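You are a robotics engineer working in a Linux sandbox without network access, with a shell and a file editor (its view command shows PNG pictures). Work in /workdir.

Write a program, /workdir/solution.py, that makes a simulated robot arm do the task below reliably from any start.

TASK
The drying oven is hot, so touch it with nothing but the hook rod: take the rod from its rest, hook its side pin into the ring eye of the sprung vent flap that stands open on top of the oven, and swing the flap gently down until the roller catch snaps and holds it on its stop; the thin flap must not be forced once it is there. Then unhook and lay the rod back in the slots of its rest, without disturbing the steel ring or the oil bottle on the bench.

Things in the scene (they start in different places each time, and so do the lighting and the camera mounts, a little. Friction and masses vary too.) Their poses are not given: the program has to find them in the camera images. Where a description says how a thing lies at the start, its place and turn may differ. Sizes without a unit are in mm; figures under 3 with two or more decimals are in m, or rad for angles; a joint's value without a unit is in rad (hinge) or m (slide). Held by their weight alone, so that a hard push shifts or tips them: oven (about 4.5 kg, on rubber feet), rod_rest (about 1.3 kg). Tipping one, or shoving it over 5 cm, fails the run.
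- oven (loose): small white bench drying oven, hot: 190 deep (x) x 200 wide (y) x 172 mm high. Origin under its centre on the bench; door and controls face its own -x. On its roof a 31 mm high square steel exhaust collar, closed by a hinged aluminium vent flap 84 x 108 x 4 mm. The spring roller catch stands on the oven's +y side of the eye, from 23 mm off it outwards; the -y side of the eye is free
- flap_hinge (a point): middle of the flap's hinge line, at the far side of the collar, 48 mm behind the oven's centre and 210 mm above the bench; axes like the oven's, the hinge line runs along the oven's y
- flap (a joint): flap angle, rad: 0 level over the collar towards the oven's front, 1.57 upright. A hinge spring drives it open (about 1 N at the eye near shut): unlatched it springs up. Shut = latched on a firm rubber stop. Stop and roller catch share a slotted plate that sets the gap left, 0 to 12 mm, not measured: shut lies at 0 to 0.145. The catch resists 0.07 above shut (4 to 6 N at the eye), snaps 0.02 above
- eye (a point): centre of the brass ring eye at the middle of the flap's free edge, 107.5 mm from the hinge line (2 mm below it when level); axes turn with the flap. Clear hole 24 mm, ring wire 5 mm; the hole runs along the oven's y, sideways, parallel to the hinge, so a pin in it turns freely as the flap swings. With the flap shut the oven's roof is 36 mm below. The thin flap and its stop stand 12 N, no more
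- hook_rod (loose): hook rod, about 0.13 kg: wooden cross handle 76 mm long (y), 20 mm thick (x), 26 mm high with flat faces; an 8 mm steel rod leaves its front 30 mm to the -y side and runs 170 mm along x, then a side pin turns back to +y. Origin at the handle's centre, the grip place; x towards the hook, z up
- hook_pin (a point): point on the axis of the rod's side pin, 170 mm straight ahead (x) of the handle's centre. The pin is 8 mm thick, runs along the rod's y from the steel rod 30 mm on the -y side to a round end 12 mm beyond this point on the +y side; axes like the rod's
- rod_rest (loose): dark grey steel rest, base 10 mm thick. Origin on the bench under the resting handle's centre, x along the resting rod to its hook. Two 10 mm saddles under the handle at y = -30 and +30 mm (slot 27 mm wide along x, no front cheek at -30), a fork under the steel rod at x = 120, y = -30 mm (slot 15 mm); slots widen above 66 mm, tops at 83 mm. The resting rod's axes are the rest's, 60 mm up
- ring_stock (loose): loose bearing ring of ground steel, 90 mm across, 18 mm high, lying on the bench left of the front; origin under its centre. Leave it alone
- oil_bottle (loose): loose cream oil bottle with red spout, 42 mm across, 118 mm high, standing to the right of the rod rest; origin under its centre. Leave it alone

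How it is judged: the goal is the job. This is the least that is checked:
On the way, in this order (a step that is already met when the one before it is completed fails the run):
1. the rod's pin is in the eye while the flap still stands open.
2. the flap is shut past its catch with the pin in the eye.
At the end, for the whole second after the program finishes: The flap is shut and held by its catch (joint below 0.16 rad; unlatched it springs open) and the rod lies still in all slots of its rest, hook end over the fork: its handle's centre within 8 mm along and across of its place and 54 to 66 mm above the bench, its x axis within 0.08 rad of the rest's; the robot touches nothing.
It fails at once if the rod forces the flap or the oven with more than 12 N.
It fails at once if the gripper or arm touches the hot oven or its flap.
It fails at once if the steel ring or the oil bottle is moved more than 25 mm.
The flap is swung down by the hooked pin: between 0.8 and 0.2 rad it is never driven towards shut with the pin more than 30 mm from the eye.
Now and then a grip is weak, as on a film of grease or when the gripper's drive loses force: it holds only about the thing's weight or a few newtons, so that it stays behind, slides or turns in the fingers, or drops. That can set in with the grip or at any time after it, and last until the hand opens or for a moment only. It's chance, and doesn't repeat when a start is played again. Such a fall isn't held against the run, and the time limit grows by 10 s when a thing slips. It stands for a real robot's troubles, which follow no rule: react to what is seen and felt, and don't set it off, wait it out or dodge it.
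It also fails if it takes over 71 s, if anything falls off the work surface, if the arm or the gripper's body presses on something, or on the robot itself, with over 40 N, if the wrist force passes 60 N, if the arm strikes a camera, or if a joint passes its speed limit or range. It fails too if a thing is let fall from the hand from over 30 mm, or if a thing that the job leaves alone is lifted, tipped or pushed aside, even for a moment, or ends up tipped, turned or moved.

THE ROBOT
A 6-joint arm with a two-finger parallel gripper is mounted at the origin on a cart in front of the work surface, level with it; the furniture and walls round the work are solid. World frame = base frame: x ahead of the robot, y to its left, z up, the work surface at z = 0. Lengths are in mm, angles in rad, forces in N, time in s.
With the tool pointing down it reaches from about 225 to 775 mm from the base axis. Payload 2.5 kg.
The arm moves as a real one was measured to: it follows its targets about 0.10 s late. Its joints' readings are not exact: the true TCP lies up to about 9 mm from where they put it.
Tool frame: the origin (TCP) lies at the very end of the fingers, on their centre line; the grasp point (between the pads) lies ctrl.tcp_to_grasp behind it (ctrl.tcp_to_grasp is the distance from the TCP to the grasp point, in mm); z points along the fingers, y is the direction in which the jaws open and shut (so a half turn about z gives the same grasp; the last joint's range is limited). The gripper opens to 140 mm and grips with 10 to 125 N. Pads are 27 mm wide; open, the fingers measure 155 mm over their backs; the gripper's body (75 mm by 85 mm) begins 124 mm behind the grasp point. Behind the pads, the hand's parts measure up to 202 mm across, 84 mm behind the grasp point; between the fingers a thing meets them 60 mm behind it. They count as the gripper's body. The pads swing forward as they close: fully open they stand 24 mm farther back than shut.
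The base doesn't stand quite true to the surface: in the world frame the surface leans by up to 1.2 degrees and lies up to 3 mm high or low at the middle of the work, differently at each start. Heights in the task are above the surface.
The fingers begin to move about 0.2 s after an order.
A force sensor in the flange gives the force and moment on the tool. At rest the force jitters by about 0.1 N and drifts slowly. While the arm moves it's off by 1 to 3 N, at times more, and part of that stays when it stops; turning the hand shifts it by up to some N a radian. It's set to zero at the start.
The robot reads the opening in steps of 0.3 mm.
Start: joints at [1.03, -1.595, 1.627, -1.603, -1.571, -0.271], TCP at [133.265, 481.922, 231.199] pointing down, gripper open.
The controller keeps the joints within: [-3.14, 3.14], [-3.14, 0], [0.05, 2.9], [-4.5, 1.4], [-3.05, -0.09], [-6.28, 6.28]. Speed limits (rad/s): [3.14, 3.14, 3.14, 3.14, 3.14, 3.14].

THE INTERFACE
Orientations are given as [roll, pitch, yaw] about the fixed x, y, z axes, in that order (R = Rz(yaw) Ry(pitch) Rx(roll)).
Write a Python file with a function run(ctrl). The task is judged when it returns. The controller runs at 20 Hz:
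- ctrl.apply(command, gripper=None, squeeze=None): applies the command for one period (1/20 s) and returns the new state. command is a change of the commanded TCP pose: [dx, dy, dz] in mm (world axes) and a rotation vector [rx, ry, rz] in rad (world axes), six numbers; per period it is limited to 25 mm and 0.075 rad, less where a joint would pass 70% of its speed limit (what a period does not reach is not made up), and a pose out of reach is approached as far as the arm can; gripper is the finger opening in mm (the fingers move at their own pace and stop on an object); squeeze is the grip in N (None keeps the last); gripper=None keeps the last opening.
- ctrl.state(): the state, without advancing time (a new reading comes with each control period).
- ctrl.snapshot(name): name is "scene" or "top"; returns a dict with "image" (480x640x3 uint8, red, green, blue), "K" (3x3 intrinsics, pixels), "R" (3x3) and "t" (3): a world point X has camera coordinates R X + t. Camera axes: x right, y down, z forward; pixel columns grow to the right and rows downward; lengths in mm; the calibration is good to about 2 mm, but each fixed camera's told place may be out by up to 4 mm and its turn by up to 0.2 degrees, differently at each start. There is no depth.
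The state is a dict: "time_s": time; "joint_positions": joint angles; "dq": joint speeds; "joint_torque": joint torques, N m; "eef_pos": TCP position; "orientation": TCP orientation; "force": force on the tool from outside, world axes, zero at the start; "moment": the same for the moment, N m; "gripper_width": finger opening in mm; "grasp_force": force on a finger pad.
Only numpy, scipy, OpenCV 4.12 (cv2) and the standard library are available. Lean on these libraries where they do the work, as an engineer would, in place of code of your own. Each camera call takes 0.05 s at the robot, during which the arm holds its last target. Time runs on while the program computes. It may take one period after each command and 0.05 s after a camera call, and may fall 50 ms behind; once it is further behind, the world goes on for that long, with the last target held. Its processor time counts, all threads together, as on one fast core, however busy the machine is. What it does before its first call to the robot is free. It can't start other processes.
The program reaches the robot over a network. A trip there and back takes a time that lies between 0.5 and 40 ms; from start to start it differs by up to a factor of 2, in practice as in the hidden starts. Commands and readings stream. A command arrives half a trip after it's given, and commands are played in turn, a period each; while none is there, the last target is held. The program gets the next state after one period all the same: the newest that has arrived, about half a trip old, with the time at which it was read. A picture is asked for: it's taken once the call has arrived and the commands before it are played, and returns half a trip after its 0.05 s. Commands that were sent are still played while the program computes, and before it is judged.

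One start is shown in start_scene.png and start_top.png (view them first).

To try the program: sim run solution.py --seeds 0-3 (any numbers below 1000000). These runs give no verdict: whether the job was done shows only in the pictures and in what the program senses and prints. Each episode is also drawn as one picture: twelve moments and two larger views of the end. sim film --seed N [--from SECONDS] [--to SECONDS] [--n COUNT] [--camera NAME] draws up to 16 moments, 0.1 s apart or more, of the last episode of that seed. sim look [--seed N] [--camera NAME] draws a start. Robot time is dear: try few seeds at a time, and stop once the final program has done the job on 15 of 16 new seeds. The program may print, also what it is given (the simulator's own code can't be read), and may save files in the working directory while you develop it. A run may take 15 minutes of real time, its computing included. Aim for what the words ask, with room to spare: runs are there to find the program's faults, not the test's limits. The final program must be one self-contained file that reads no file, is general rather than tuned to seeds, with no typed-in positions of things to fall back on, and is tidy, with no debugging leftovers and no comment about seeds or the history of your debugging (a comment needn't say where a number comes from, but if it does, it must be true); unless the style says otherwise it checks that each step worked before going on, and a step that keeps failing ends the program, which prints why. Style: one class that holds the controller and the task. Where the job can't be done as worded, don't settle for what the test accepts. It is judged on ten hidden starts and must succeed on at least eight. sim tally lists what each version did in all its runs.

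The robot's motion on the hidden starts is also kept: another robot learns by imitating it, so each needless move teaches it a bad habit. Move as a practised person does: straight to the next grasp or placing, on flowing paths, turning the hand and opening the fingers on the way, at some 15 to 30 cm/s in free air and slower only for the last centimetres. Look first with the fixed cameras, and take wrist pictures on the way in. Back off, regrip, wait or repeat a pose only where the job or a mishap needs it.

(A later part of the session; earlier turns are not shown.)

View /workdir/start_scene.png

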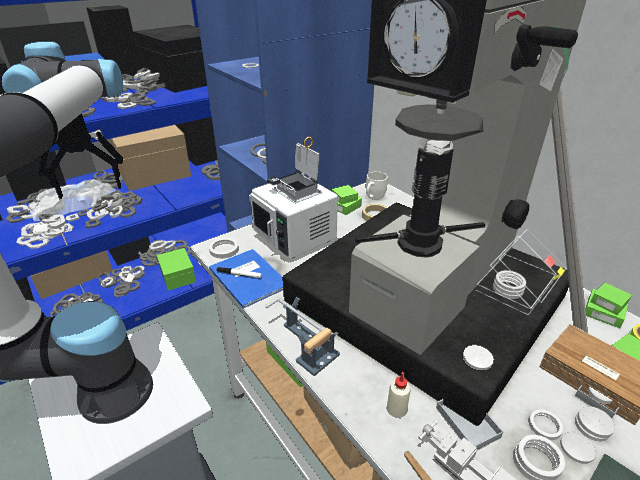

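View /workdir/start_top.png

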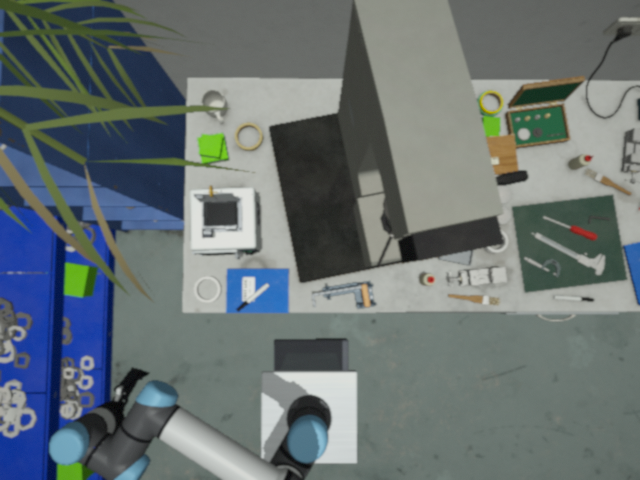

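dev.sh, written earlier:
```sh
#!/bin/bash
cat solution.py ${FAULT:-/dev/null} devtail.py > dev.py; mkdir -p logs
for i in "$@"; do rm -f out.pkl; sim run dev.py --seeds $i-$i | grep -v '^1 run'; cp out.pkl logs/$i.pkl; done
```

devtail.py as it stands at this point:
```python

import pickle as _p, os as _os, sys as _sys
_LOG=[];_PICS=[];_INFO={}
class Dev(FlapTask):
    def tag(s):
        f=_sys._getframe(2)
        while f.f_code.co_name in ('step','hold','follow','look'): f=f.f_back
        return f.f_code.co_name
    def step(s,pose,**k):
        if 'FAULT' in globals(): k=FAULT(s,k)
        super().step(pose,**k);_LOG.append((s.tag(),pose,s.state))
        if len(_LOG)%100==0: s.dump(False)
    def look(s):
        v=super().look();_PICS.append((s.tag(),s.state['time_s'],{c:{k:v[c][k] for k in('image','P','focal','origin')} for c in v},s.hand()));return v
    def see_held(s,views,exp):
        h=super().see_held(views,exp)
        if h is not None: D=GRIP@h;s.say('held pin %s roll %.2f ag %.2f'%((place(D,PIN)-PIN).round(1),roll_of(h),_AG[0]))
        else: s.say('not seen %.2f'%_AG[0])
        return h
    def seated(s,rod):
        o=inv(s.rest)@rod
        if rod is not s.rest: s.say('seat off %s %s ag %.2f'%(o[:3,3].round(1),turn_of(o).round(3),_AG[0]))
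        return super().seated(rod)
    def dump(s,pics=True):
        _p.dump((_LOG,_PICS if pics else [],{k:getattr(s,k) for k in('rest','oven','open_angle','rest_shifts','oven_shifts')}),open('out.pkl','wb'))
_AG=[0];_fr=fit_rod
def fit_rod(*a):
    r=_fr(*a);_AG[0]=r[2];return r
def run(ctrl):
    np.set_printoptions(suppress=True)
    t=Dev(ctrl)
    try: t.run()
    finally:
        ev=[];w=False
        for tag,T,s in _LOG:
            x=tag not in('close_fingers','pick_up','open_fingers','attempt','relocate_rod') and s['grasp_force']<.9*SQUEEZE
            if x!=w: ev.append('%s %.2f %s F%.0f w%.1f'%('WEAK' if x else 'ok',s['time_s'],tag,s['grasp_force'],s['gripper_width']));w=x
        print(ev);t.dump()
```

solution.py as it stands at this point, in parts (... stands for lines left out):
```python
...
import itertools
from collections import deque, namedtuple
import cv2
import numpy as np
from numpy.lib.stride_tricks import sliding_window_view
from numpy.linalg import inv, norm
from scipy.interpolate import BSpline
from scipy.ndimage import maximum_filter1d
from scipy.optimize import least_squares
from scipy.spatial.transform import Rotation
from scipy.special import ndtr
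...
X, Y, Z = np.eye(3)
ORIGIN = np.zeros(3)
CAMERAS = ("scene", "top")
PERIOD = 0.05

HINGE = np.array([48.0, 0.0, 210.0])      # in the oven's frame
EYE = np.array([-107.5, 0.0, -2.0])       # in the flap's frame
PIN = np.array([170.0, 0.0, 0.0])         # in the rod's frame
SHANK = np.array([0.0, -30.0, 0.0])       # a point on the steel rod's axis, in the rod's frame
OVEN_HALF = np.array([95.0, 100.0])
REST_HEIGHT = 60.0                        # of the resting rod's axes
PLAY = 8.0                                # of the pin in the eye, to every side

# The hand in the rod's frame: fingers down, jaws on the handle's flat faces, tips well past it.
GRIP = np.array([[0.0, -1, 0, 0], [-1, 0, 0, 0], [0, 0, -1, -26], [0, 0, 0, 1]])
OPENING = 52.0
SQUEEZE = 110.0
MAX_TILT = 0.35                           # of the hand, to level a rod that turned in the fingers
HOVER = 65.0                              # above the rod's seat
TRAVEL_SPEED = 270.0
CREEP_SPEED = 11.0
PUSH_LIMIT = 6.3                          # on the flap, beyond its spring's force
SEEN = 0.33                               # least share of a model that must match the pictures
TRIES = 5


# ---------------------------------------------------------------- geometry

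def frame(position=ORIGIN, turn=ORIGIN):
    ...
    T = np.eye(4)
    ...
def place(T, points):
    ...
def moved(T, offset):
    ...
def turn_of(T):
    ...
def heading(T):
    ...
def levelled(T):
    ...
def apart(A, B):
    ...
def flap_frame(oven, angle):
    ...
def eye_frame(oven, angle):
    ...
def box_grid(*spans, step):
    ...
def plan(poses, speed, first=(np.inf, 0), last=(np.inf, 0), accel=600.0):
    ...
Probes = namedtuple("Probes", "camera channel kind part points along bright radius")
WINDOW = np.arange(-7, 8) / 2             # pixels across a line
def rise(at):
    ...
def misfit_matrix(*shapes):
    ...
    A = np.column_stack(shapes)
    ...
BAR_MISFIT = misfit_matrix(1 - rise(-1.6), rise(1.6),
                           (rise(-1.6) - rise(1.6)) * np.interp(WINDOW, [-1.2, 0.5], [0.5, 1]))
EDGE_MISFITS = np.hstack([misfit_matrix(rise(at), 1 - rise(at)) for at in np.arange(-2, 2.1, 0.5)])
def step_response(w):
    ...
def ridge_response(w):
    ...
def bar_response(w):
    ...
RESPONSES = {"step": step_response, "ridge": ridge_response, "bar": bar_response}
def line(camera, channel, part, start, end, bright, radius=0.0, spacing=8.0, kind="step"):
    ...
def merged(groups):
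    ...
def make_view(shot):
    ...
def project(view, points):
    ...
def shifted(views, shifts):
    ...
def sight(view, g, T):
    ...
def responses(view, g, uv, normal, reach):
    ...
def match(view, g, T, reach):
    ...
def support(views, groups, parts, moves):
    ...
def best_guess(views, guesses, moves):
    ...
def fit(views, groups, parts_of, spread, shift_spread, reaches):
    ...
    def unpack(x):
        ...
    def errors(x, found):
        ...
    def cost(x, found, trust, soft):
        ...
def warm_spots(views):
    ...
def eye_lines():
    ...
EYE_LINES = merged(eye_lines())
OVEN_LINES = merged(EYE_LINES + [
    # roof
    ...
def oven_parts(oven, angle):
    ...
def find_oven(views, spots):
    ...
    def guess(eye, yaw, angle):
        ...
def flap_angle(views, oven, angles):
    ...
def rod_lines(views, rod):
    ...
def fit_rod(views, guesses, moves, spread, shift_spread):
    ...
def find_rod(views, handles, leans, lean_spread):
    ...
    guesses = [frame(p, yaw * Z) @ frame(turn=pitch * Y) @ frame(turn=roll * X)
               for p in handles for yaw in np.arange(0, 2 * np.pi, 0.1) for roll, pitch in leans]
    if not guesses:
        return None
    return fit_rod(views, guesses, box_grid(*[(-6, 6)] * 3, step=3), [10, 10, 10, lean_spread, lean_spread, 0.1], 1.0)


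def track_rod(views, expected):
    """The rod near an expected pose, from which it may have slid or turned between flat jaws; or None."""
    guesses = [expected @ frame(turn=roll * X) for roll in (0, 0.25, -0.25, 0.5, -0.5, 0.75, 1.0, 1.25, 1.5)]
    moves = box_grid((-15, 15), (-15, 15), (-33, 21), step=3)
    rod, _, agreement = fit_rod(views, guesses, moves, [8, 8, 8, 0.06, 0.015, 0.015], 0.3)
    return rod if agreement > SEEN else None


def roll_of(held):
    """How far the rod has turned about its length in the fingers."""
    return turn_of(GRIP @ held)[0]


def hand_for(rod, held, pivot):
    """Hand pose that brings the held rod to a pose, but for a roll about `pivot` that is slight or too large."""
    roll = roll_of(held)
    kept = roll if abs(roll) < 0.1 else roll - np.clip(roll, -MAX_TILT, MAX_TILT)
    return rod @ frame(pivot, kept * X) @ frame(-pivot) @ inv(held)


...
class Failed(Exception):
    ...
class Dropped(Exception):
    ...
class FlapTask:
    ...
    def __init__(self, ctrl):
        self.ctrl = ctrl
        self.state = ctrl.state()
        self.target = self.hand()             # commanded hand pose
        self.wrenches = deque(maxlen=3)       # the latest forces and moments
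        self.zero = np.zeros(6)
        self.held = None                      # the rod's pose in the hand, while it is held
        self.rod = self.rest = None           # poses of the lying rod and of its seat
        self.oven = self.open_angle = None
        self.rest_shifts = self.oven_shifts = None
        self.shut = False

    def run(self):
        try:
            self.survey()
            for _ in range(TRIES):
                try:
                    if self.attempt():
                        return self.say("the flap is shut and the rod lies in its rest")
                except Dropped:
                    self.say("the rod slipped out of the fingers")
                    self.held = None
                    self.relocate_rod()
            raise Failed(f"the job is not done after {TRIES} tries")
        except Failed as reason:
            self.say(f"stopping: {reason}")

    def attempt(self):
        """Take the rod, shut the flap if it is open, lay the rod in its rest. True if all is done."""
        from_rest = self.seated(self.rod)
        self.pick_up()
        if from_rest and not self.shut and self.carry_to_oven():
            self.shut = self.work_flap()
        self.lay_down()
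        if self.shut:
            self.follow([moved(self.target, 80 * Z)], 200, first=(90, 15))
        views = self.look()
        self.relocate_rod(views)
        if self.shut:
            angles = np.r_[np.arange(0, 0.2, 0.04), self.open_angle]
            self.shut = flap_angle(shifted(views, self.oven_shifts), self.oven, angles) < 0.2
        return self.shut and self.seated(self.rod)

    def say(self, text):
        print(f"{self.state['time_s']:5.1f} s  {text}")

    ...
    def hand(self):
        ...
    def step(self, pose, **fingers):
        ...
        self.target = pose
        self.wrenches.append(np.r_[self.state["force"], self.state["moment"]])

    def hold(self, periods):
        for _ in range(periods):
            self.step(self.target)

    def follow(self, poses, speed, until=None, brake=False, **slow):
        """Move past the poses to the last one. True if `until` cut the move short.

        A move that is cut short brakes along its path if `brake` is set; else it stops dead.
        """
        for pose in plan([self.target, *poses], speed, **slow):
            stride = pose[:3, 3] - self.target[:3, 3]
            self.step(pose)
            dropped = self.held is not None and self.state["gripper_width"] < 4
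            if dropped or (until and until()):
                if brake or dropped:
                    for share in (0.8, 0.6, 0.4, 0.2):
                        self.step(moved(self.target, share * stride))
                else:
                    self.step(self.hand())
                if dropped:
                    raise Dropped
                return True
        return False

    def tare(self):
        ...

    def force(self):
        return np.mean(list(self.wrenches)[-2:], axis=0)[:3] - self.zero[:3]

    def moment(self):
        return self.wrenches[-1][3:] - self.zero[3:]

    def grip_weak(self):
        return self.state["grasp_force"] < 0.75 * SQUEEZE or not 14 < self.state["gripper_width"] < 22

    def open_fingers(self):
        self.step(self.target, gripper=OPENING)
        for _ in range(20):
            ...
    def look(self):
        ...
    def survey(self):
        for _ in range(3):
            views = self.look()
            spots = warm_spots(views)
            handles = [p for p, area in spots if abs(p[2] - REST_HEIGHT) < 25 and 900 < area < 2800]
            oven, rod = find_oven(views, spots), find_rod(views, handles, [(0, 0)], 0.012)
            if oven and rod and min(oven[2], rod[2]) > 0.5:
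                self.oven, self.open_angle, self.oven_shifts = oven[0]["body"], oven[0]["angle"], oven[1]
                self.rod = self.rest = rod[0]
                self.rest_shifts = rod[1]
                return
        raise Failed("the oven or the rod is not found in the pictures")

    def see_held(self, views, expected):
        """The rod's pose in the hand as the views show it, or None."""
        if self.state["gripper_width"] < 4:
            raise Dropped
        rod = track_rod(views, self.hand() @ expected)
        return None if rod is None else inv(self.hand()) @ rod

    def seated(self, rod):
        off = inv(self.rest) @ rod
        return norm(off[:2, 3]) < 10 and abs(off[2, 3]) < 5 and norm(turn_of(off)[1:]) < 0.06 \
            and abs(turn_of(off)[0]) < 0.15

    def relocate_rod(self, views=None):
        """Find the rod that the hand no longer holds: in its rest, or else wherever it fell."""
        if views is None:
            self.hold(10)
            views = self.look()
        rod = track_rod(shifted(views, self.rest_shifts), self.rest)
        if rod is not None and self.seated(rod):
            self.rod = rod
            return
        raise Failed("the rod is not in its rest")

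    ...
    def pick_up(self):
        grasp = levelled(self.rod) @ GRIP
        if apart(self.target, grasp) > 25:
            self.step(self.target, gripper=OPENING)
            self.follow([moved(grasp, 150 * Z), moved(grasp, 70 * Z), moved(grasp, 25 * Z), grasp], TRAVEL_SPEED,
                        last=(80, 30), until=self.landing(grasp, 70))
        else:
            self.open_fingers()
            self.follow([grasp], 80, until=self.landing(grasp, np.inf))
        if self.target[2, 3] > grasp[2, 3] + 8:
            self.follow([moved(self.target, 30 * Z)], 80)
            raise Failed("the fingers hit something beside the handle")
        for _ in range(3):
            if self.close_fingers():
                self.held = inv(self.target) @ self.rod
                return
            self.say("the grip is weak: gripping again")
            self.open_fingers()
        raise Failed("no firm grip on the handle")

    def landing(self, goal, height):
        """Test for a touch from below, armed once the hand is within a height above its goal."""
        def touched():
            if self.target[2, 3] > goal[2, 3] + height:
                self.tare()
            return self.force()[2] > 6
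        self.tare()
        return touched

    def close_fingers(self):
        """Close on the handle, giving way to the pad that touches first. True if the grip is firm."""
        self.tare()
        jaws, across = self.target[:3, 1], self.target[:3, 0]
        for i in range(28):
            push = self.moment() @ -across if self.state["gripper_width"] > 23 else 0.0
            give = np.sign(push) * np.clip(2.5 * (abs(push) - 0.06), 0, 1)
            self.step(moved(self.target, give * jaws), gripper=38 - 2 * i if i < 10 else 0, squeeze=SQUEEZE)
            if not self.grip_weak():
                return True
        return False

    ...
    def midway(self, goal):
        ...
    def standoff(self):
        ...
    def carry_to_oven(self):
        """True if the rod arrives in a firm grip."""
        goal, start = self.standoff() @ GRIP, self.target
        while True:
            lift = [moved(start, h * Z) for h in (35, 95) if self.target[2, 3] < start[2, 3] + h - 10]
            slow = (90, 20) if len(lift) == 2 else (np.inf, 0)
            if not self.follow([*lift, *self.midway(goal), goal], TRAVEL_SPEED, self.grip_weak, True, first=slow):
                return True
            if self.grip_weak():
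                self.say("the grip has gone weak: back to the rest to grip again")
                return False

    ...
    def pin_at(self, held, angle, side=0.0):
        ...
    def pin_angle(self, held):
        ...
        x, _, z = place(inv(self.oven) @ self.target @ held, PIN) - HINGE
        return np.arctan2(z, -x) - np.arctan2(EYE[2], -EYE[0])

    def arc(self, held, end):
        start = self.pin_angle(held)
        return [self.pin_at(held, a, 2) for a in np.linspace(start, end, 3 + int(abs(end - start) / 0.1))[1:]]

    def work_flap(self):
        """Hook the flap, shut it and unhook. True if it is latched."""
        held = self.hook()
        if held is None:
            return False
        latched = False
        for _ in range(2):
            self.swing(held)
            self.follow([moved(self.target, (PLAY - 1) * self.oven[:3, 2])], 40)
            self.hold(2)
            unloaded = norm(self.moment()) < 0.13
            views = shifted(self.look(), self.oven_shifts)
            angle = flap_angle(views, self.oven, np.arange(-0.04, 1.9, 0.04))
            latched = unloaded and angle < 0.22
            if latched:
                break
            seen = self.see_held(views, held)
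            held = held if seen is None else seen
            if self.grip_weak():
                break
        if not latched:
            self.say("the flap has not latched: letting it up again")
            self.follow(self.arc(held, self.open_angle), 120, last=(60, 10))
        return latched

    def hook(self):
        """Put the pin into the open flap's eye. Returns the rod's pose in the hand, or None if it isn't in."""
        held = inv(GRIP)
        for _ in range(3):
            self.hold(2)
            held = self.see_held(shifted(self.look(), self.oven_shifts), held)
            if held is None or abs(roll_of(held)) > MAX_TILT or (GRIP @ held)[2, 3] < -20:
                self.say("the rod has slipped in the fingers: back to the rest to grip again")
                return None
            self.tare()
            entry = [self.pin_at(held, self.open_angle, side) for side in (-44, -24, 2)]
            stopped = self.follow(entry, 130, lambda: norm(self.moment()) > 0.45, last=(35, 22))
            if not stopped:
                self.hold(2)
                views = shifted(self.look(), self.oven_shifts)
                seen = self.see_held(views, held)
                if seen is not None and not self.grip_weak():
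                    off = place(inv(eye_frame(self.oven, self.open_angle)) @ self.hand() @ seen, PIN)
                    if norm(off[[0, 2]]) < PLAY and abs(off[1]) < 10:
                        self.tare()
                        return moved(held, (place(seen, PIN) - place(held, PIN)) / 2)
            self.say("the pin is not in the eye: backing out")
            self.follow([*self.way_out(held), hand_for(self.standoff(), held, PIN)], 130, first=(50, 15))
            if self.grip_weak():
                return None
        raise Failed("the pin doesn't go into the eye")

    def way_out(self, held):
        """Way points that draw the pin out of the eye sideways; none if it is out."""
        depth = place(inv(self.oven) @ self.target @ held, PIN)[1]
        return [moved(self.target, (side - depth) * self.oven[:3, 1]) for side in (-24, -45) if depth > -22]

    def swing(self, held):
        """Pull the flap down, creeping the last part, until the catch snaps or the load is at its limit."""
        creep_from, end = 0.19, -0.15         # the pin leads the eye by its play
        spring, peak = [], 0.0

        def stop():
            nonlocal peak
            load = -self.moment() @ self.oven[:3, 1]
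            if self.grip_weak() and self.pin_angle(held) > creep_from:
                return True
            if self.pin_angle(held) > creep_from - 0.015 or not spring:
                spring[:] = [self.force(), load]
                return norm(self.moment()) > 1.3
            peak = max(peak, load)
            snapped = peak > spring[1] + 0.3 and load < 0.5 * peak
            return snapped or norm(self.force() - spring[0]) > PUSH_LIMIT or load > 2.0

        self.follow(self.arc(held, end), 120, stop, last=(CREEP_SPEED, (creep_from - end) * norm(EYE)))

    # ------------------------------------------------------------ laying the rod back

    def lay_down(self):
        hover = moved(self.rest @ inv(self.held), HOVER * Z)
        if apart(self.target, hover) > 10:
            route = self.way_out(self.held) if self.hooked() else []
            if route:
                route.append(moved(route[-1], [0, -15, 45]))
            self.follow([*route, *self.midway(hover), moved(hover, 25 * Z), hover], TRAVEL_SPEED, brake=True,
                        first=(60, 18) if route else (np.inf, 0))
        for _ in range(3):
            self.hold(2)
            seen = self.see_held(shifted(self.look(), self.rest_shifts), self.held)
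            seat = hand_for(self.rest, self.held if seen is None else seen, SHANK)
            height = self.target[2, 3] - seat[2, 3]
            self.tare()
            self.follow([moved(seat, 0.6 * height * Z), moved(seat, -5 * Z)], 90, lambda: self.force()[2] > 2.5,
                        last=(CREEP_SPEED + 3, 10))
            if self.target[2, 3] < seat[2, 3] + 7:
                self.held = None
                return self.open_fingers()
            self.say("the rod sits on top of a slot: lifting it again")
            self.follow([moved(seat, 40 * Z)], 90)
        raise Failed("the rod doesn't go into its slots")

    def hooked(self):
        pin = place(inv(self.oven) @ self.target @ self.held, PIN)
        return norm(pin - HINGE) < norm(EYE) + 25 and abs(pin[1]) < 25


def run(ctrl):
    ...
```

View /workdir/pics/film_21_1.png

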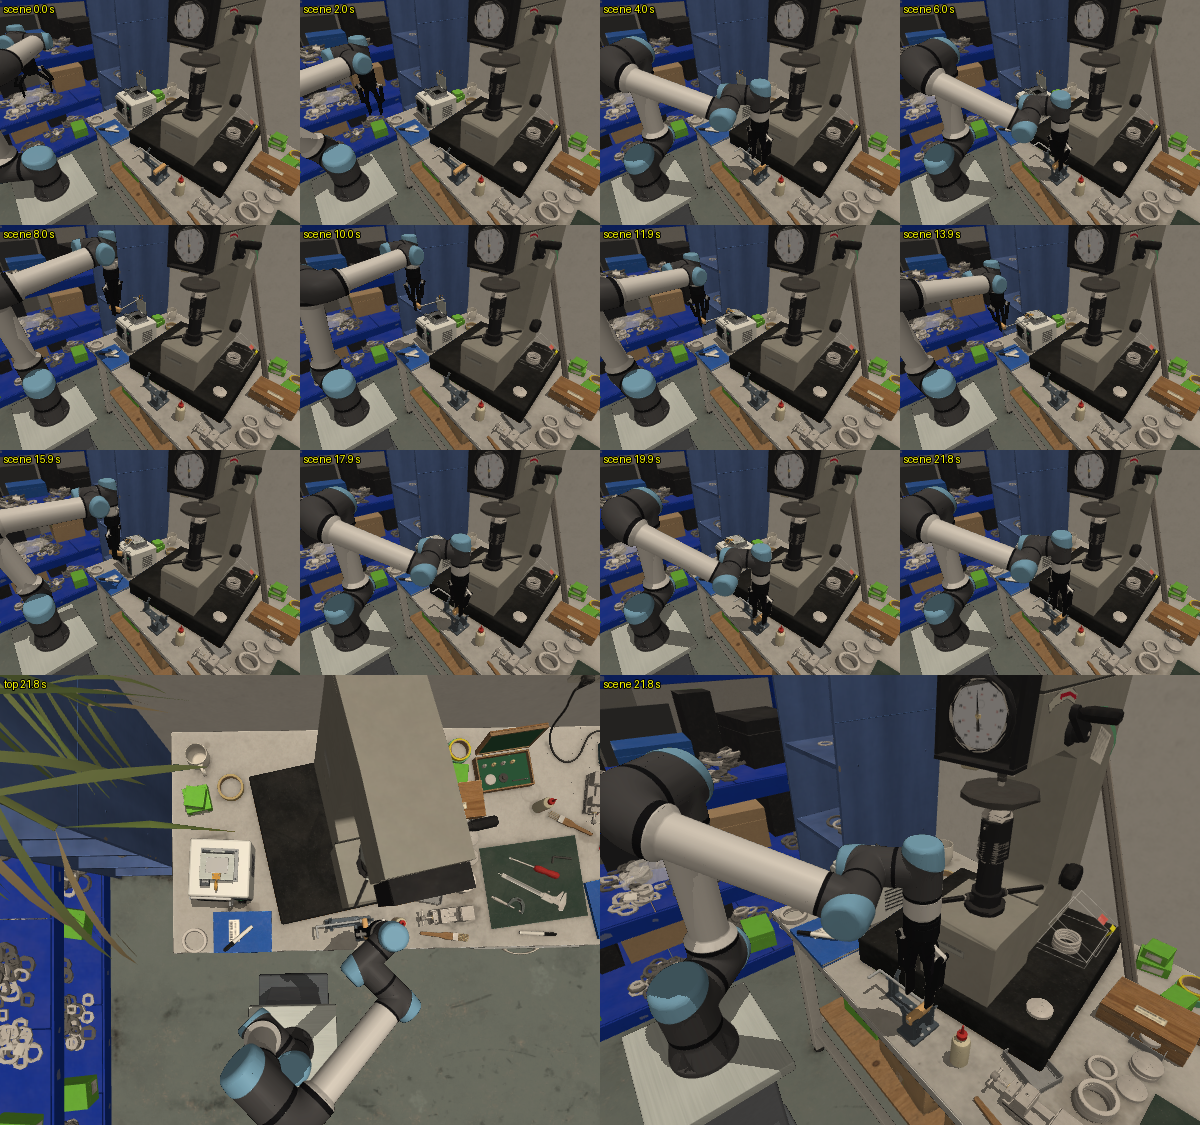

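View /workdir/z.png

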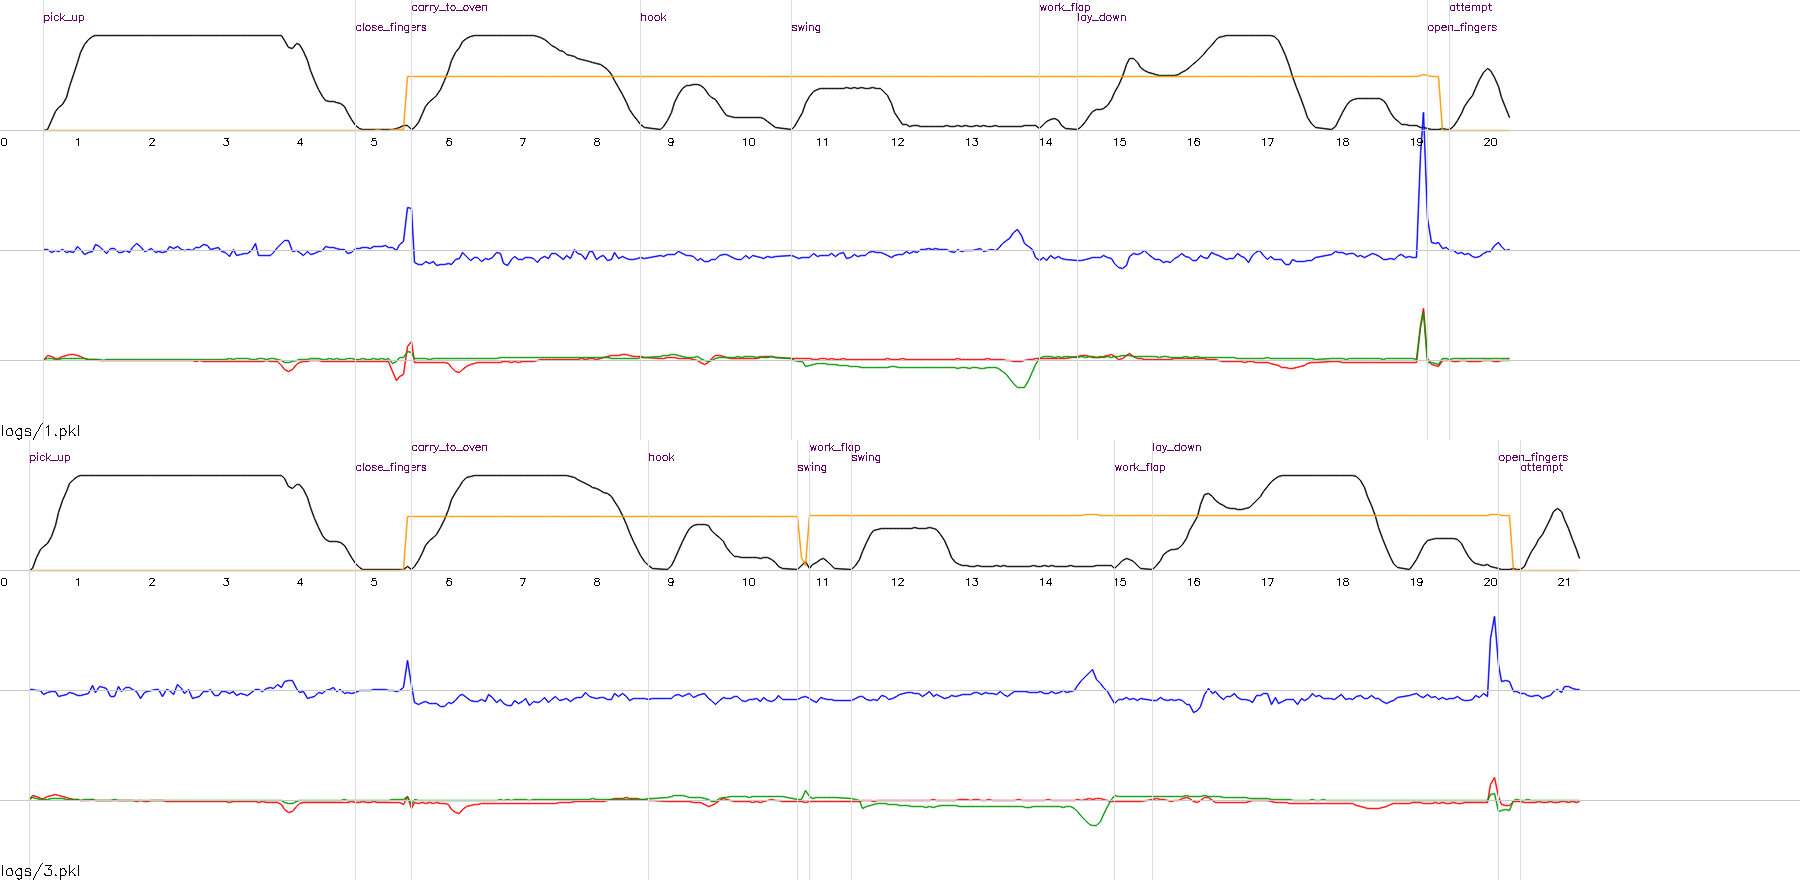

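```bash
cd /workdir; python3 - <<'E'
s=open('solution.py').read()
def rep(a,b):
    global s
    assert s.count(a)==1,a
    s=s.replace(a,b)
def block(a,b,new):
    global s
    i=s.index(a);j=s.index(b,i);s=s[:i]+new+s[j:]
block('    def follow(','    def tare(','''    def follow(self, poses, speed, touched=None, firm=False, **slow):
        """Move past the poses to the last one. True if it is reached.

        Stops dead when `touched` says so, and brakes if a `firm` grip is needed and goes weak.
        """
        for pose in plan([self.target, *poses], speed, **slow):
            stride = pose[:3, 3] - self.target[:3, 3]
            self.step(pose)
            if touched and touched():
                self.step(self.hand())
                return False
            if self.dropped() or (firm and self.grip_weak()):
                for share in (0.8, 0.6, 0.4, 0.2):
                    self.step(moved(self.target, share * stride))
                if self.dropped():
                    raise Dropped
                return False
        return True

''')
rep('''    def grip_weak(self):''','''    def dropped(self):
        return self.held is not None and self.state["gripper_width"] < 4

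    def grip_weak(self):''')
rep('''        if self.state["gripper_width"] < 4:
            raise Dropped
        rod =''','''        if self.dropped():
            raise Dropped
        rod =''')
s=s.replace('until=self.landing','touched=self.landing')
rep('if not self.follow([*lift, *self.midway(goal), goal], TRAVEL_SPEED, self.grip_weak, True, first=slow):','if self.follow([*lift, *self.midway(goal), goal], TRAVEL_SPEED, firm=True, first=slow):')
block('        latched = False\n','        if not latched:','''        for _ in range(3):
            self.swing(held)
            pressed = self.pin_angle(held) < CREEP_FROM
            if pressed:
                self.follow(self.arc(held, self.pin_angle(held) + (PLAY - 1) / norm(EYE)), 40)
            self.hold(2)
            unloaded = norm(self.moment()) < 0.13
            views = shifted(self.look(), self.oven_shifts)
            if pressed and unloaded and flap_angle(views, self.oven, np.arange(-0.04, 1.9, 0.04)) < 0.22:
                return True
            seen = self.see_held(views, held)
            held = held if seen is None else seen
            if self.grip_weak() or slipped(held):
                break
''')
block('        if not latched:','    def hook(','''        self.say("the flap has not latched: letting it up again")
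        self.follow(self.arc(held, self.open_angle), 120, last=(60, 10))
        return False

''')
rep('if held is None or abs(roll_of(held)) > MAX_TILT or (GRIP @ held)[2, 3] < -20:','if held is None or slipped(held) or self.grip_weak():')
rep('''def hand_for(''','''def slipped(held):
    """Whether the rod sits too badly in the fingers to work with."""
    return abs(roll_of(held)) > MAX_TILT or (GRIP @ held)[2, 3] < -20


def hand_for(''')
rep('''            stopped = self.follow(entry, 130, lambda: norm(self.moment()) > 0.45, last=(35, 22))
            if not stopped:''','''            if self.follow(entry, 130, lambda: norm(self.moment()) > 0.45, last=(35, 22)):''')
rep('return moved(held, (place(seen, PIN) - place(held, PIN)) / 2)','return seen')
rep('''        creep_from, end = 0.19, -0.15         # the pin leads the eye by its play
''','')
rep('''            if self.grip_weak() and self.pin_angle(held) > creep_from:
                return True
''','')
rep('creep_from - 0.015','CREEP_FROM - 0.015')
rep('self.follow(self.arc(held, end), 120, stop, last=(CREEP_SPEED, (creep_from - end) * norm(EYE)))','self.follow(self.arc(held, CREEP_TO), 120, stop, firm=True,\n                    last=(CREEP_SPEED, (CREEP_FROM - CREEP_TO) * norm(EYE)))')
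rep('CREEP_SPEED = 11.0\n','CREEP_SPEED = 11.0\nCREEP_FROM, CREEP_TO = 0.19, -0.15        # pin angles round any catch; the pin leads the eye by its play\n')
rep('TRAVEL_SPEED, brake=True,\n','TRAVEL_SPEED,\n')
rep('''moved(seat, -5 * Z)], 90, lambda: self.force()[2] > 2.5,
                        last=(CREEP_SPEED + 3, 10))''','''moved(seat, -3 * Z)], 90,
                        lambda: self.force()[2] > 2.0, last=(8, 6))''')
open('solution.py','w').write(s)
E
./dev.sh 20 21 22 23 24 25 26 27
```

```text
seed 20: ran (22.08 s, 0.45 s of it while the program computed)
  peaks (forces smoothed over 0.04 s; joint_speed as a share of its limit): {'wrist_N': 9.36, 'joint_speed': 0.48}
  printed:
      8.3 s  held pin [-2.6 -7.4 -4.9] roll -0.01 ag 0.55
     10.1 s  held pin [-2.8 -5.6 -7.2] roll -0.01 ag 0.62
     18.1 s  held pin [-0.6  1.4 -1.7] roll -0.00 ag 0.43
     20.7 s  seat off [1.5 0.1 0.6] [0.008 0.011 0.001] ag 0.57
     20.7 s  seat off [1.5 0.1 0.6] [0.008 0.011 0.001] ag 0.57
     20.7 s  the flap is shut and the rod lies in its rest
    []
seed 20 drawn, picture: /workdir/pics/film_23_20.png
seed 21: ran (20.89 s, 0.45 s of it while the program computed)
  peaks (forces smoothed over 0.04 s; joint_speed as a share of its limit): {'wrist_N': 8.7, 'joint_speed': 0.48}
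  printed:
      8.7 s  held pin [ 1.2 10.1  1.6] roll -0.00 ag 0.62
     10.4 s  held pin [0.4 9.8 1.2] roll -0.00 ag 0.60
     17.0 s  held pin [7.6 2.6 2.2] roll 0.03 ag 0.53
     19.5 s  seat off [ 1.2 -0.2  0.9] [ 0.015 -0.002  0.006] ag 0.58
     19.5 s  seat off [ 1.2 -0.2  0.9] [ 0.015 -0.002  0.006] ag 0.58
     19.5 s  the flap is shut and the rod lies in its rest
    []
seed 21 drawn, picture: /workdir/pics/film_24_21.png
seed 22: ran (21.3 s, 0.46 s of it while the program computed)
  peaks (forces smoothed over 0.04 s; joint_speed as a share of its limit): {'wrist_N': 8.96, 'joint_speed': 0.48}
  printed:
      8.7 s  held pin [-1.7  1.3 -2.1] roll -0.00 ag 0.61
     10.5 s  held pin [-2.5  1.  -3. ] roll 0.00 ag 0.58
     17.3 s  held pin [4.5 2.  0.9] roll 0.02 ag 0.50
     19.9 s  seat off [ 1.4  0.1 -0.3] [ 0.013 -0.003  0.002] ag 0.69
     19.9 s  seat off [ 1.4  0.1 -0.3] [ 0.013 -0.003  0.002] ag 0.69
     19.9 s  the flap is shut and the rod lies in its rest
    []
seed 22 drawn, picture: /workdir/pics/film_25_22.png
seed 23: ran (22.33 s, 0.54 s of it while the program computed)
  peaks (forces smoothed over 0.04 s; joint_speed as a share of its limit): {'wrist_N': 7.18, 'joint_speed': 0.5}
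  printed:
      9.2 s  held pin [-0.3  2.9 -3.1] roll -0.03 ag 0.64
     11.0 s  held pin [-0.4  2.  -4.1] roll -0.05 ag 0.59
     18.4 s  held pin [ 5.1  1.8 -0.1] roll 0.00 ag 0.59
     21.0 s  seat off [ 1.1 -0.   0.3] [0.014 0.001 0.006] ag 0.71
     21.0 s  seat off [ 1.1 -0.   0.3] [0.014 0.001 0.006] ag 0.71
     21.0 s  the flap is shut and the rod lies in its rest
    []
seed 23 drawn, picture: /workdir/pics/film_26_23.png
seed 24: ran (21.99 s, 0.45 s of it while the program computed)
  peaks (forces smoothed over 0.04 s; joint_speed as a share of its limit): {'wrist_N': 7.88, 'joint_speed': 0.49}
  printed:
      8.9 s  held pin [-3.1  8.6 -1.4] roll -0.01 ag 0.69
     10.8 s  held pin [-4.9  8.4 -2.2] roll -0.01 ag 0.62
     18.2 s  held pin [7.5 2.6 2.6] roll 0.00 ag 0.55
     20.6 s  seat off [ 1.9 -0.3 -0.4] [ 0.005 -0.003 -0.   ] ag 0.68
     20.6 s  seat off [ 1.9 -0.3 -0.4] [ 0.005 -0.003 -0.   ] ag 0.68
     20.6 s  the flap is shut and the rod lies in its rest
    []
seed 24 drawn, picture: /workdir/pics/film_27_24.png
seed 25: ran (21.8 s, 0.41 s of it while the program computed)
  peaks (forces smoothed over 0.04 s; joint_speed as a share of its limit): {'wrist_N': 6.7, 'joint_speed': 0.47}
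  printed:
      8.6 s  held pin [-2.4 -2.8 -4. ] roll -0.00 ag 0.62
     10.3 s  held pin [-3.5 -2.1 -5.4] roll -0.01 ag 0.61
     17.9 s  held pin [ 2.6  1.1 -0.6] roll 0.01 ag 0.55
     20.4 s  seat off [ 0.8  0.6 -0.1] [ 0.002  0.001 -0.003] ag 0.70
     20.4 s  seat off [ 0.8  0.6 -0.1] [ 0.002  0.001 -0.003] ag 0.70
     20.4 s  the flap is shut and the rod lies in its rest
    []
seed 25 drawn, picture: /workdir/pics/film_28_25.png
seed 26: ran (21.74 s, 0.45 s of it while the program computed)
  peaks (forces smoothed over 0.04 s; joint_speed as a share of its limit): {'wrist_N': 9.82, 'joint_speed': 0.49}
  printed:
      8.7 s  held pin [-2.9  3.9 -5.4] roll 0.01 ag 0.62
     10.4 s  held pin [-3.3  4.8 -6.6] roll 0.00 ag 0.67
     17.8 s  held pin [8.  1.6 0.3] roll 0.02 ag 0.47
     20.4 s  seat off [ 1.3 -0.4  0.3] [0.001 0.002 0.007] ag 0.63
     20.4 s  seat off [ 1.3 -0.4  0.3] [0.001 0.002 0.007] ag 0.63
     20.4 s  the flap is shut and the rod lies in its rest
    []
seed 26 drawn, picture: /workdir/pics/film_29_26.png
seed 27: ran (25.7 s, 0.45 s of it while the program computed)
  peaks (forces smoothed over 0.04 s; joint_speed as a share of its limit): {'wrist_N': 6.56, 'joint_speed': 0.49}
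  printed:
      6.0 s  the grip has gone weak: back to the rest to grip again
      6.2 s  held pin [4.3 2.1 1.2] roll 0.02 ag 0.50
      7.6 s  seat off [0.9 0.2 1.2] [0.018 0.001 0.   ] ag 0.54
      7.6 s  seat off [0.9 0.2 1.2] [0.018 0.001 0.   ] ag 0.54
     12.7 s  held pin [ 0.6  3.2 -7.8] roll 0.00 ag 0.67
     14.5 s  held pin [-0.6  2.9 -8.4] roll 0.01 ag 0.66
     21.9 s  held pin [ 3.9  1.5 -2.1] roll 0.05 ag 0.57
     24.3 s  seat off [ 1.5 -0.1  0.9] [-0.001  0.001  0.002] ag 0.64
     24.3 s  seat off [ 1.5 -0.1  0.9] [-0.001  0.001  0.002] ag 0.64
     24.3 s  the flap is shut and the rod lies in its rest
    ['WEAK 5.83 carry_to_oven F61 w18.5', 'ok 7.24 open_fingers F31 w19.4', 'WEAK 11.44 carry_to_oven F44 w19.1', 'ok 11.54 carry_to_oven F103 w17.1']
seed 27 drawn, picture: /workdir/pics/film_30_27.png
```

```bash
cd /workdir; python3 - <<'E'
s=open('solution.py').read()
def rep(a,b):
    global s
    assert s.count(a)==1,a
    s=s.replace(a,b)
def block(a,b,new):
    global s
    i=s.index(a);j=s.index(b,i);s=s[:i]+new+s[j:]
block('    def run(self):','    def say(','''    def run(self):
        try:
            self.survey()
            for _ in range(TRIES):
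                try:
                    self.attempt()
                except Dropped:
                    self.say("the rod has slipped out of the fingers")
                    self.held = None
                    self.open_fingers()
                    self.hold(6)
                self.review()
                if self.shut and self.seated(self.rod):
                    self.say("done: the flap is shut and the rod lies in its rest")
                    return
            raise Failed(f"the job is not done after {TRIES} tries")
        except Failed as reason:
            self.say(f"stopping: {reason}")

    def attempt(self):
        """Take the rod, shut the flap if it is open and the grip allows, and lay the rod in its rest."""
        if self.seated(self.rod):
            self.take_from_rest()
            route = self.work_flap() if self.carry_to_oven() else []
        else:
            route = self.retrieve()
        self.lay_down(route)

''')
block('    def relocate_rod(','    def landing(','''    def review(self):
        """With the hand empty, see where the rod lies and whether the flap has stayed shut."""
        if self.shut and self.target[2, 3] < self.rest[2, 3] + 40:
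            self.follow([moved(self.target, 80 * Z)], 200, first=(90, 15))
        views = self.look()
        if self.shut:
            angles = np.r_[np.arange(0, 0.2, 0.04), self.open_angle]
            self.shut = flap_angle(shifted(views, self.oven_shifts), self.oven, angles) < 0.2
        self.rod = track_rod(shifted(views, self.rest_shifts), self.rest)
        if self.rod is not None and self.seated(self.rod):
            return
        self.rod = find_fallen_rod(views, self.clutter)
        if self.rod is None:
            self.clear_view()
            self.rod = find_fallen_rod(self.look(), self.clutter)
        if self.rod is None:
            raise Failed("the rod is nowhere to be seen")

    def clear_view(self):
        """Draw the hand up and towards the base, from between the cameras and the bench."""
        x, y, z = self.target[:3, 3]
        back = min(130, np.hypot(x, y) - 300) * np.array([x, y, 0]) / np.hypot(x, y)
        raised = moved(self.target, max(0, 220 - z) * Z)
        self.follow([raised, moved(raised, -back)], TRAVEL_SPEED)
        self.hold(2)

    # ------------------------------------------------------------ taking the rod

    def take_from_rest(self):
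        """Grip the handle between the saddles, trying a little to either side if a finger is blocked."""
        for side in (0, 7, -7):
            grasp = levelled(self.rod) @ frame(side * Y) @ GRIP
            self.reach(grasp, last=(80, 30))
            if self.target[2, 3] < grasp[2, 3] + 8 and self.grip():
                return
            self.say("a finger is blocked: trying beside that place")
            self.follow([moved(grasp, 50 * Z)], 100)
        raise Failed("no firm grip on the handle")

    def retrieve(self):
        """Grip the rod where it fell. Returns the way points that lift it clear."""
        if self.rod[2, 2] < 0.7:
            raise Failed("the rod lies upside down or too steeply to be gripped from above")
        roll = Rotation.from_matrix(self.rod[:3, :3]).as_euler("xyz")[0]
        grasp = self.rod @ frame(turn=-roll * X) @ GRIP
        in_oven = place(inv(self.oven) @ grasp, HAND_OUTLINE)[:, :2]
        if np.any(np.all(np.abs(in_oven) < OVEN_KEEP_OFF, axis=1)) or not 260 < norm(grasp[:2, 3]) < 740:
            raise Failed("the rod lies out of reach or too near the hot oven")
        before = self.target
        if not self.reach(grasp, last=(14, 24)):
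            self.follow([moved(self.target, 4 * Z)], 40)      # the pads swing forward as they close
        if not self.grip():
            raise Failed("no firm grip on the fallen rod")
        over_oven = self.oven[2, 3] + HINGE[2] + 50 if apart(self.rod, self.oven) < 400 else 0
        rise_by = max(110, over_oven - self.rod[2, 3])
        lifted = moved(self.target, rise_by * Z)
        return [moved(self.target, 0.7 * rise_by * Z), moved(before, lifted[:3, 3] - before[:3, 3])]

    def reach(self, grasp, last):
        """Bring the open fingers down round the handle. False if they touch something on the way."""
        off = inv(grasp) @ self.target
        if norm(off[:2, 3]) < 14 and norm(turn_of(off)) < 0.1:
            return self.follow([grasp], 120, self.landing(grasp), last=last)
        self.step(self.target, gripper=OPENING)
        way = [moved(grasp, height * Z) for height in (150, 70, 25, 0)]
        return self.follow(way, TRAVEL_SPEED, self.landing(grasp), last=last)

''')
block('    def landing(','    def close_fingers(','''    def landing(self, goal):
        """Test for a touch from below, armed for the last part of the way down to a goal."""
        def touched():
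            if self.target[2, 3] > goal[2, 3] + 60:
                self.tare()
            return self.force()[2] > 5

        self.tare()
        return touched

    def grip(self):
        """Close on the handle, again if the grip is weak. False, with the fingers open, if it fails."""
        for _ in range(3):
            if self.close_fingers():
                self.held = inv(self.target) @ self.rod
                return True
            on_handle = 14 < self.state["gripper_width"] < 22
            self.open_fingers()
            if not on_handle:
                break
            self.say("the grip is weak: gripping again")
        return False

''')
block('    def work_flap(','    def hook(','''    def flap_load(self):
        """The moment at the wrist from pressing the flap down; a far steadier signal than the force."""
        return -self.moment() @ self.oven[:3, 1]

    def work_flap(self):
        """Hook the flap and shut it, or else let it up again. Returns the way points that unhook it."""
        held = self.hook()
        if held is None:
            return []
        for _ in range(3):
            self.swing(held)
            pressed = self.pin_angle(held) < CREEP_FROM
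            if pressed:
                self.follow(self.arc(held, self.pin_angle(held) + (PLAY - 1) / norm(EYE)), 40)
            self.hold(2)
            # A latched flap stays down when the pin eases off; an unlatched one presses after it.
            eased = pressed and self.flap_load() < 0.13
            views = shifted(self.look(), self.oven_shifts)
            self.shut = eased and flap_angle(views, self.oven, np.arange(-0.04, 1.9, 0.04)) < 0.22
            if self.shut:
                break
            before, held = held, self.see_held(views, held)
            held = before if held is None else held
            gave_way = pressed and norm(place(held, PIN) - place(before, PIN)) > 6
            if gave_way or self.grip_weak() or slipped(held):
                break
        if not self.shut:
            self.let_up(held)
        route = self.way_out(held)
        return [*route, moved(route[-1], 45 * Z - 15 * self.oven[:3, 1])]

    def let_up(self, held):
        """Guide the flap open again, unless it turns out that the catch holds it."""
        self.say("the flap has not latched: letting it up to grip the rod again")
        slow = (20, 18) if self.pin_angle(held) < CREEP_FROM else (np.inf, 0)
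        if not self.follow(self.arc(held, self.open_angle), 120, lambda: self.flap_load() < -0.4, first=slow):
            self.shut = self.pin_angle(held) < CREEP_FROM + 0.1
            self.follow(self.arc(held, self.pin_angle(held) - PLAY / norm(EYE)), 40)

''')
block('    def way_out(','    def swing(','''    def way_out(self, held):
        """Way points that draw the pin out of the eye sideways."""
        depth = place(inv(self.oven) @ self.target @ held, PIN)[1]
        return [moved(self.target, (min(side, depth) - depth) * self.oven[:3, 1]) for side in (-24, -45)]

''')
rep('load = -self.moment() @ self.oven[:3, 1]','load = self.flap_load()')
block('    def lay_down(','        for _ in range(3):\n            self.hold(2)\n            seen = self.see_held(shifted(self.look(), self.rest','''    def lay_down(self, route):
        """Carry the rod past some way points to its rest, lower it until it is felt to lie, and let go."""
        hover = moved(self.rest @ inv(self.held), HOVER * Z)
        self.check_not_hanging()
        if route or apart(self.target, hover) > 10:
            way = [*route, *self.midway(hover), moved(hover, 25 * Z), hover]
            self.follow(way, TRAVEL_SPEED, first=(60, 18) if route else (np.inf, 0))
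''')
rep('''            self.hold(2)
            seen = self.see_held(shifted(self.look(), self.rest''','''            self.hold(2)
            self.check_not_hanging()
            seen = self.see_held(shifted(self.look(), self.rest''')
block('    def hooked(','\n\ndef run(','''    def check_not_hanging(self):
        """Jaws prised apart mean that the rod has swung down in them, and would hit things if carried on."""
        for _ in range(20):
            if self.dropped():
                raise Dropped
            if self.state["gripper_width"] < 22.5:
                return
            self.hold(1)
        raise Failed("the rod has swung down in the fingers")
''')
rep('''def track_rod(''','''def find_fallen_rod(views, clutter):
    """The rod lying flat or leaning, either way up, at any new wooden blob; or None."""
    handles = [p for p, area in warm_spots(views)
               if 500 < area < 3200 and -20 < p[2] < 260 and all(norm(p - old) > 15 for old in clutter)]
    flat = [(0, 0.05), (np.pi, 0.05)]
    leaning = list(itertools.product((0, 0.4, -0.4, np.pi), np.arange(-0.6, 0.51, 0.12)))
    for leans, enough in ((flat, 0.6), (leaning, 0.5)):
        found = find_rod(views, handles, leans, 0.1)
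        if found and found[2] > enough:
            return found[0]
    return None


def track_rod(''')
rep('(-33, 21)','(-33, 30)')
rep('OVEN_HALF = np.array([95.0, 100.0])\n','OVEN_KEEP_OFF = np.array([138.0, 112.0])  # from its centre: the case, the door handle and a margin\n')
rep('OPENING = 52.0\n','OPENING = 52.0\nHAND_OUTLINE = np.array(list(itertools.product((-40, 0, 40), (-70, 0, 70), (-100, -200))), float)\n')
rep('''                self.rest_shifts = rod[1]
''','''                self.rest_shifts = rod[1]
                self.clutter = [p for p, _ in spots if norm(p - self.rest[:3, 3]) > 40]
''')
rep('''        self.shut = False

''','''        self.clutter = []                     # where other wood coloured things lie
        self.shut = False

''')
open('solution.py','w').write(s)
d=open('devtail.py').read()
d=d.replace("'pick_up','open_fingers','attempt','relocate_rod'","'reach','open_fingers','review','run','retrieve','take_from_rest','clear_view'")
open('devtail.py','w').write(d)
E
cat > f_drop.py <<'E'

def FAULT(s,k):
    t=s.state['time_s']
    if not hasattr(s,'ft') and s.held is not None and s.target[1,3]>60: s.ft=t;return dict(gripper=30)
    if hasattr(s,'ft') and .4<t-s.ft<.5 and s.held is not None: return dict(gripper=0)
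    return k
E
FAULT=f_drop.py ./dev.sh 30
```

```text
seed 30: ran (11.84 s, 0.3 s of it while the program computed)
  peaks (forces smoothed over 0.04 s; joint_speed as a share of its limit): {'wrist_N': 7.77, 'joint_speed': 0.49}
  printed:
      7.9 s  the grip has gone weak: back to the rest to grip again
      8.4 s  the rod has slipped out of the fingers
     10.5 s  stopping: the rod is nowhere to be seen
    ['WEAK 7.70 carry_to_oven F0 w25.1', 'ok 8.50 open_fingers F0 w0.0']
seed 30 drawn, picture: /workdir/pics/film_31_30.png
```

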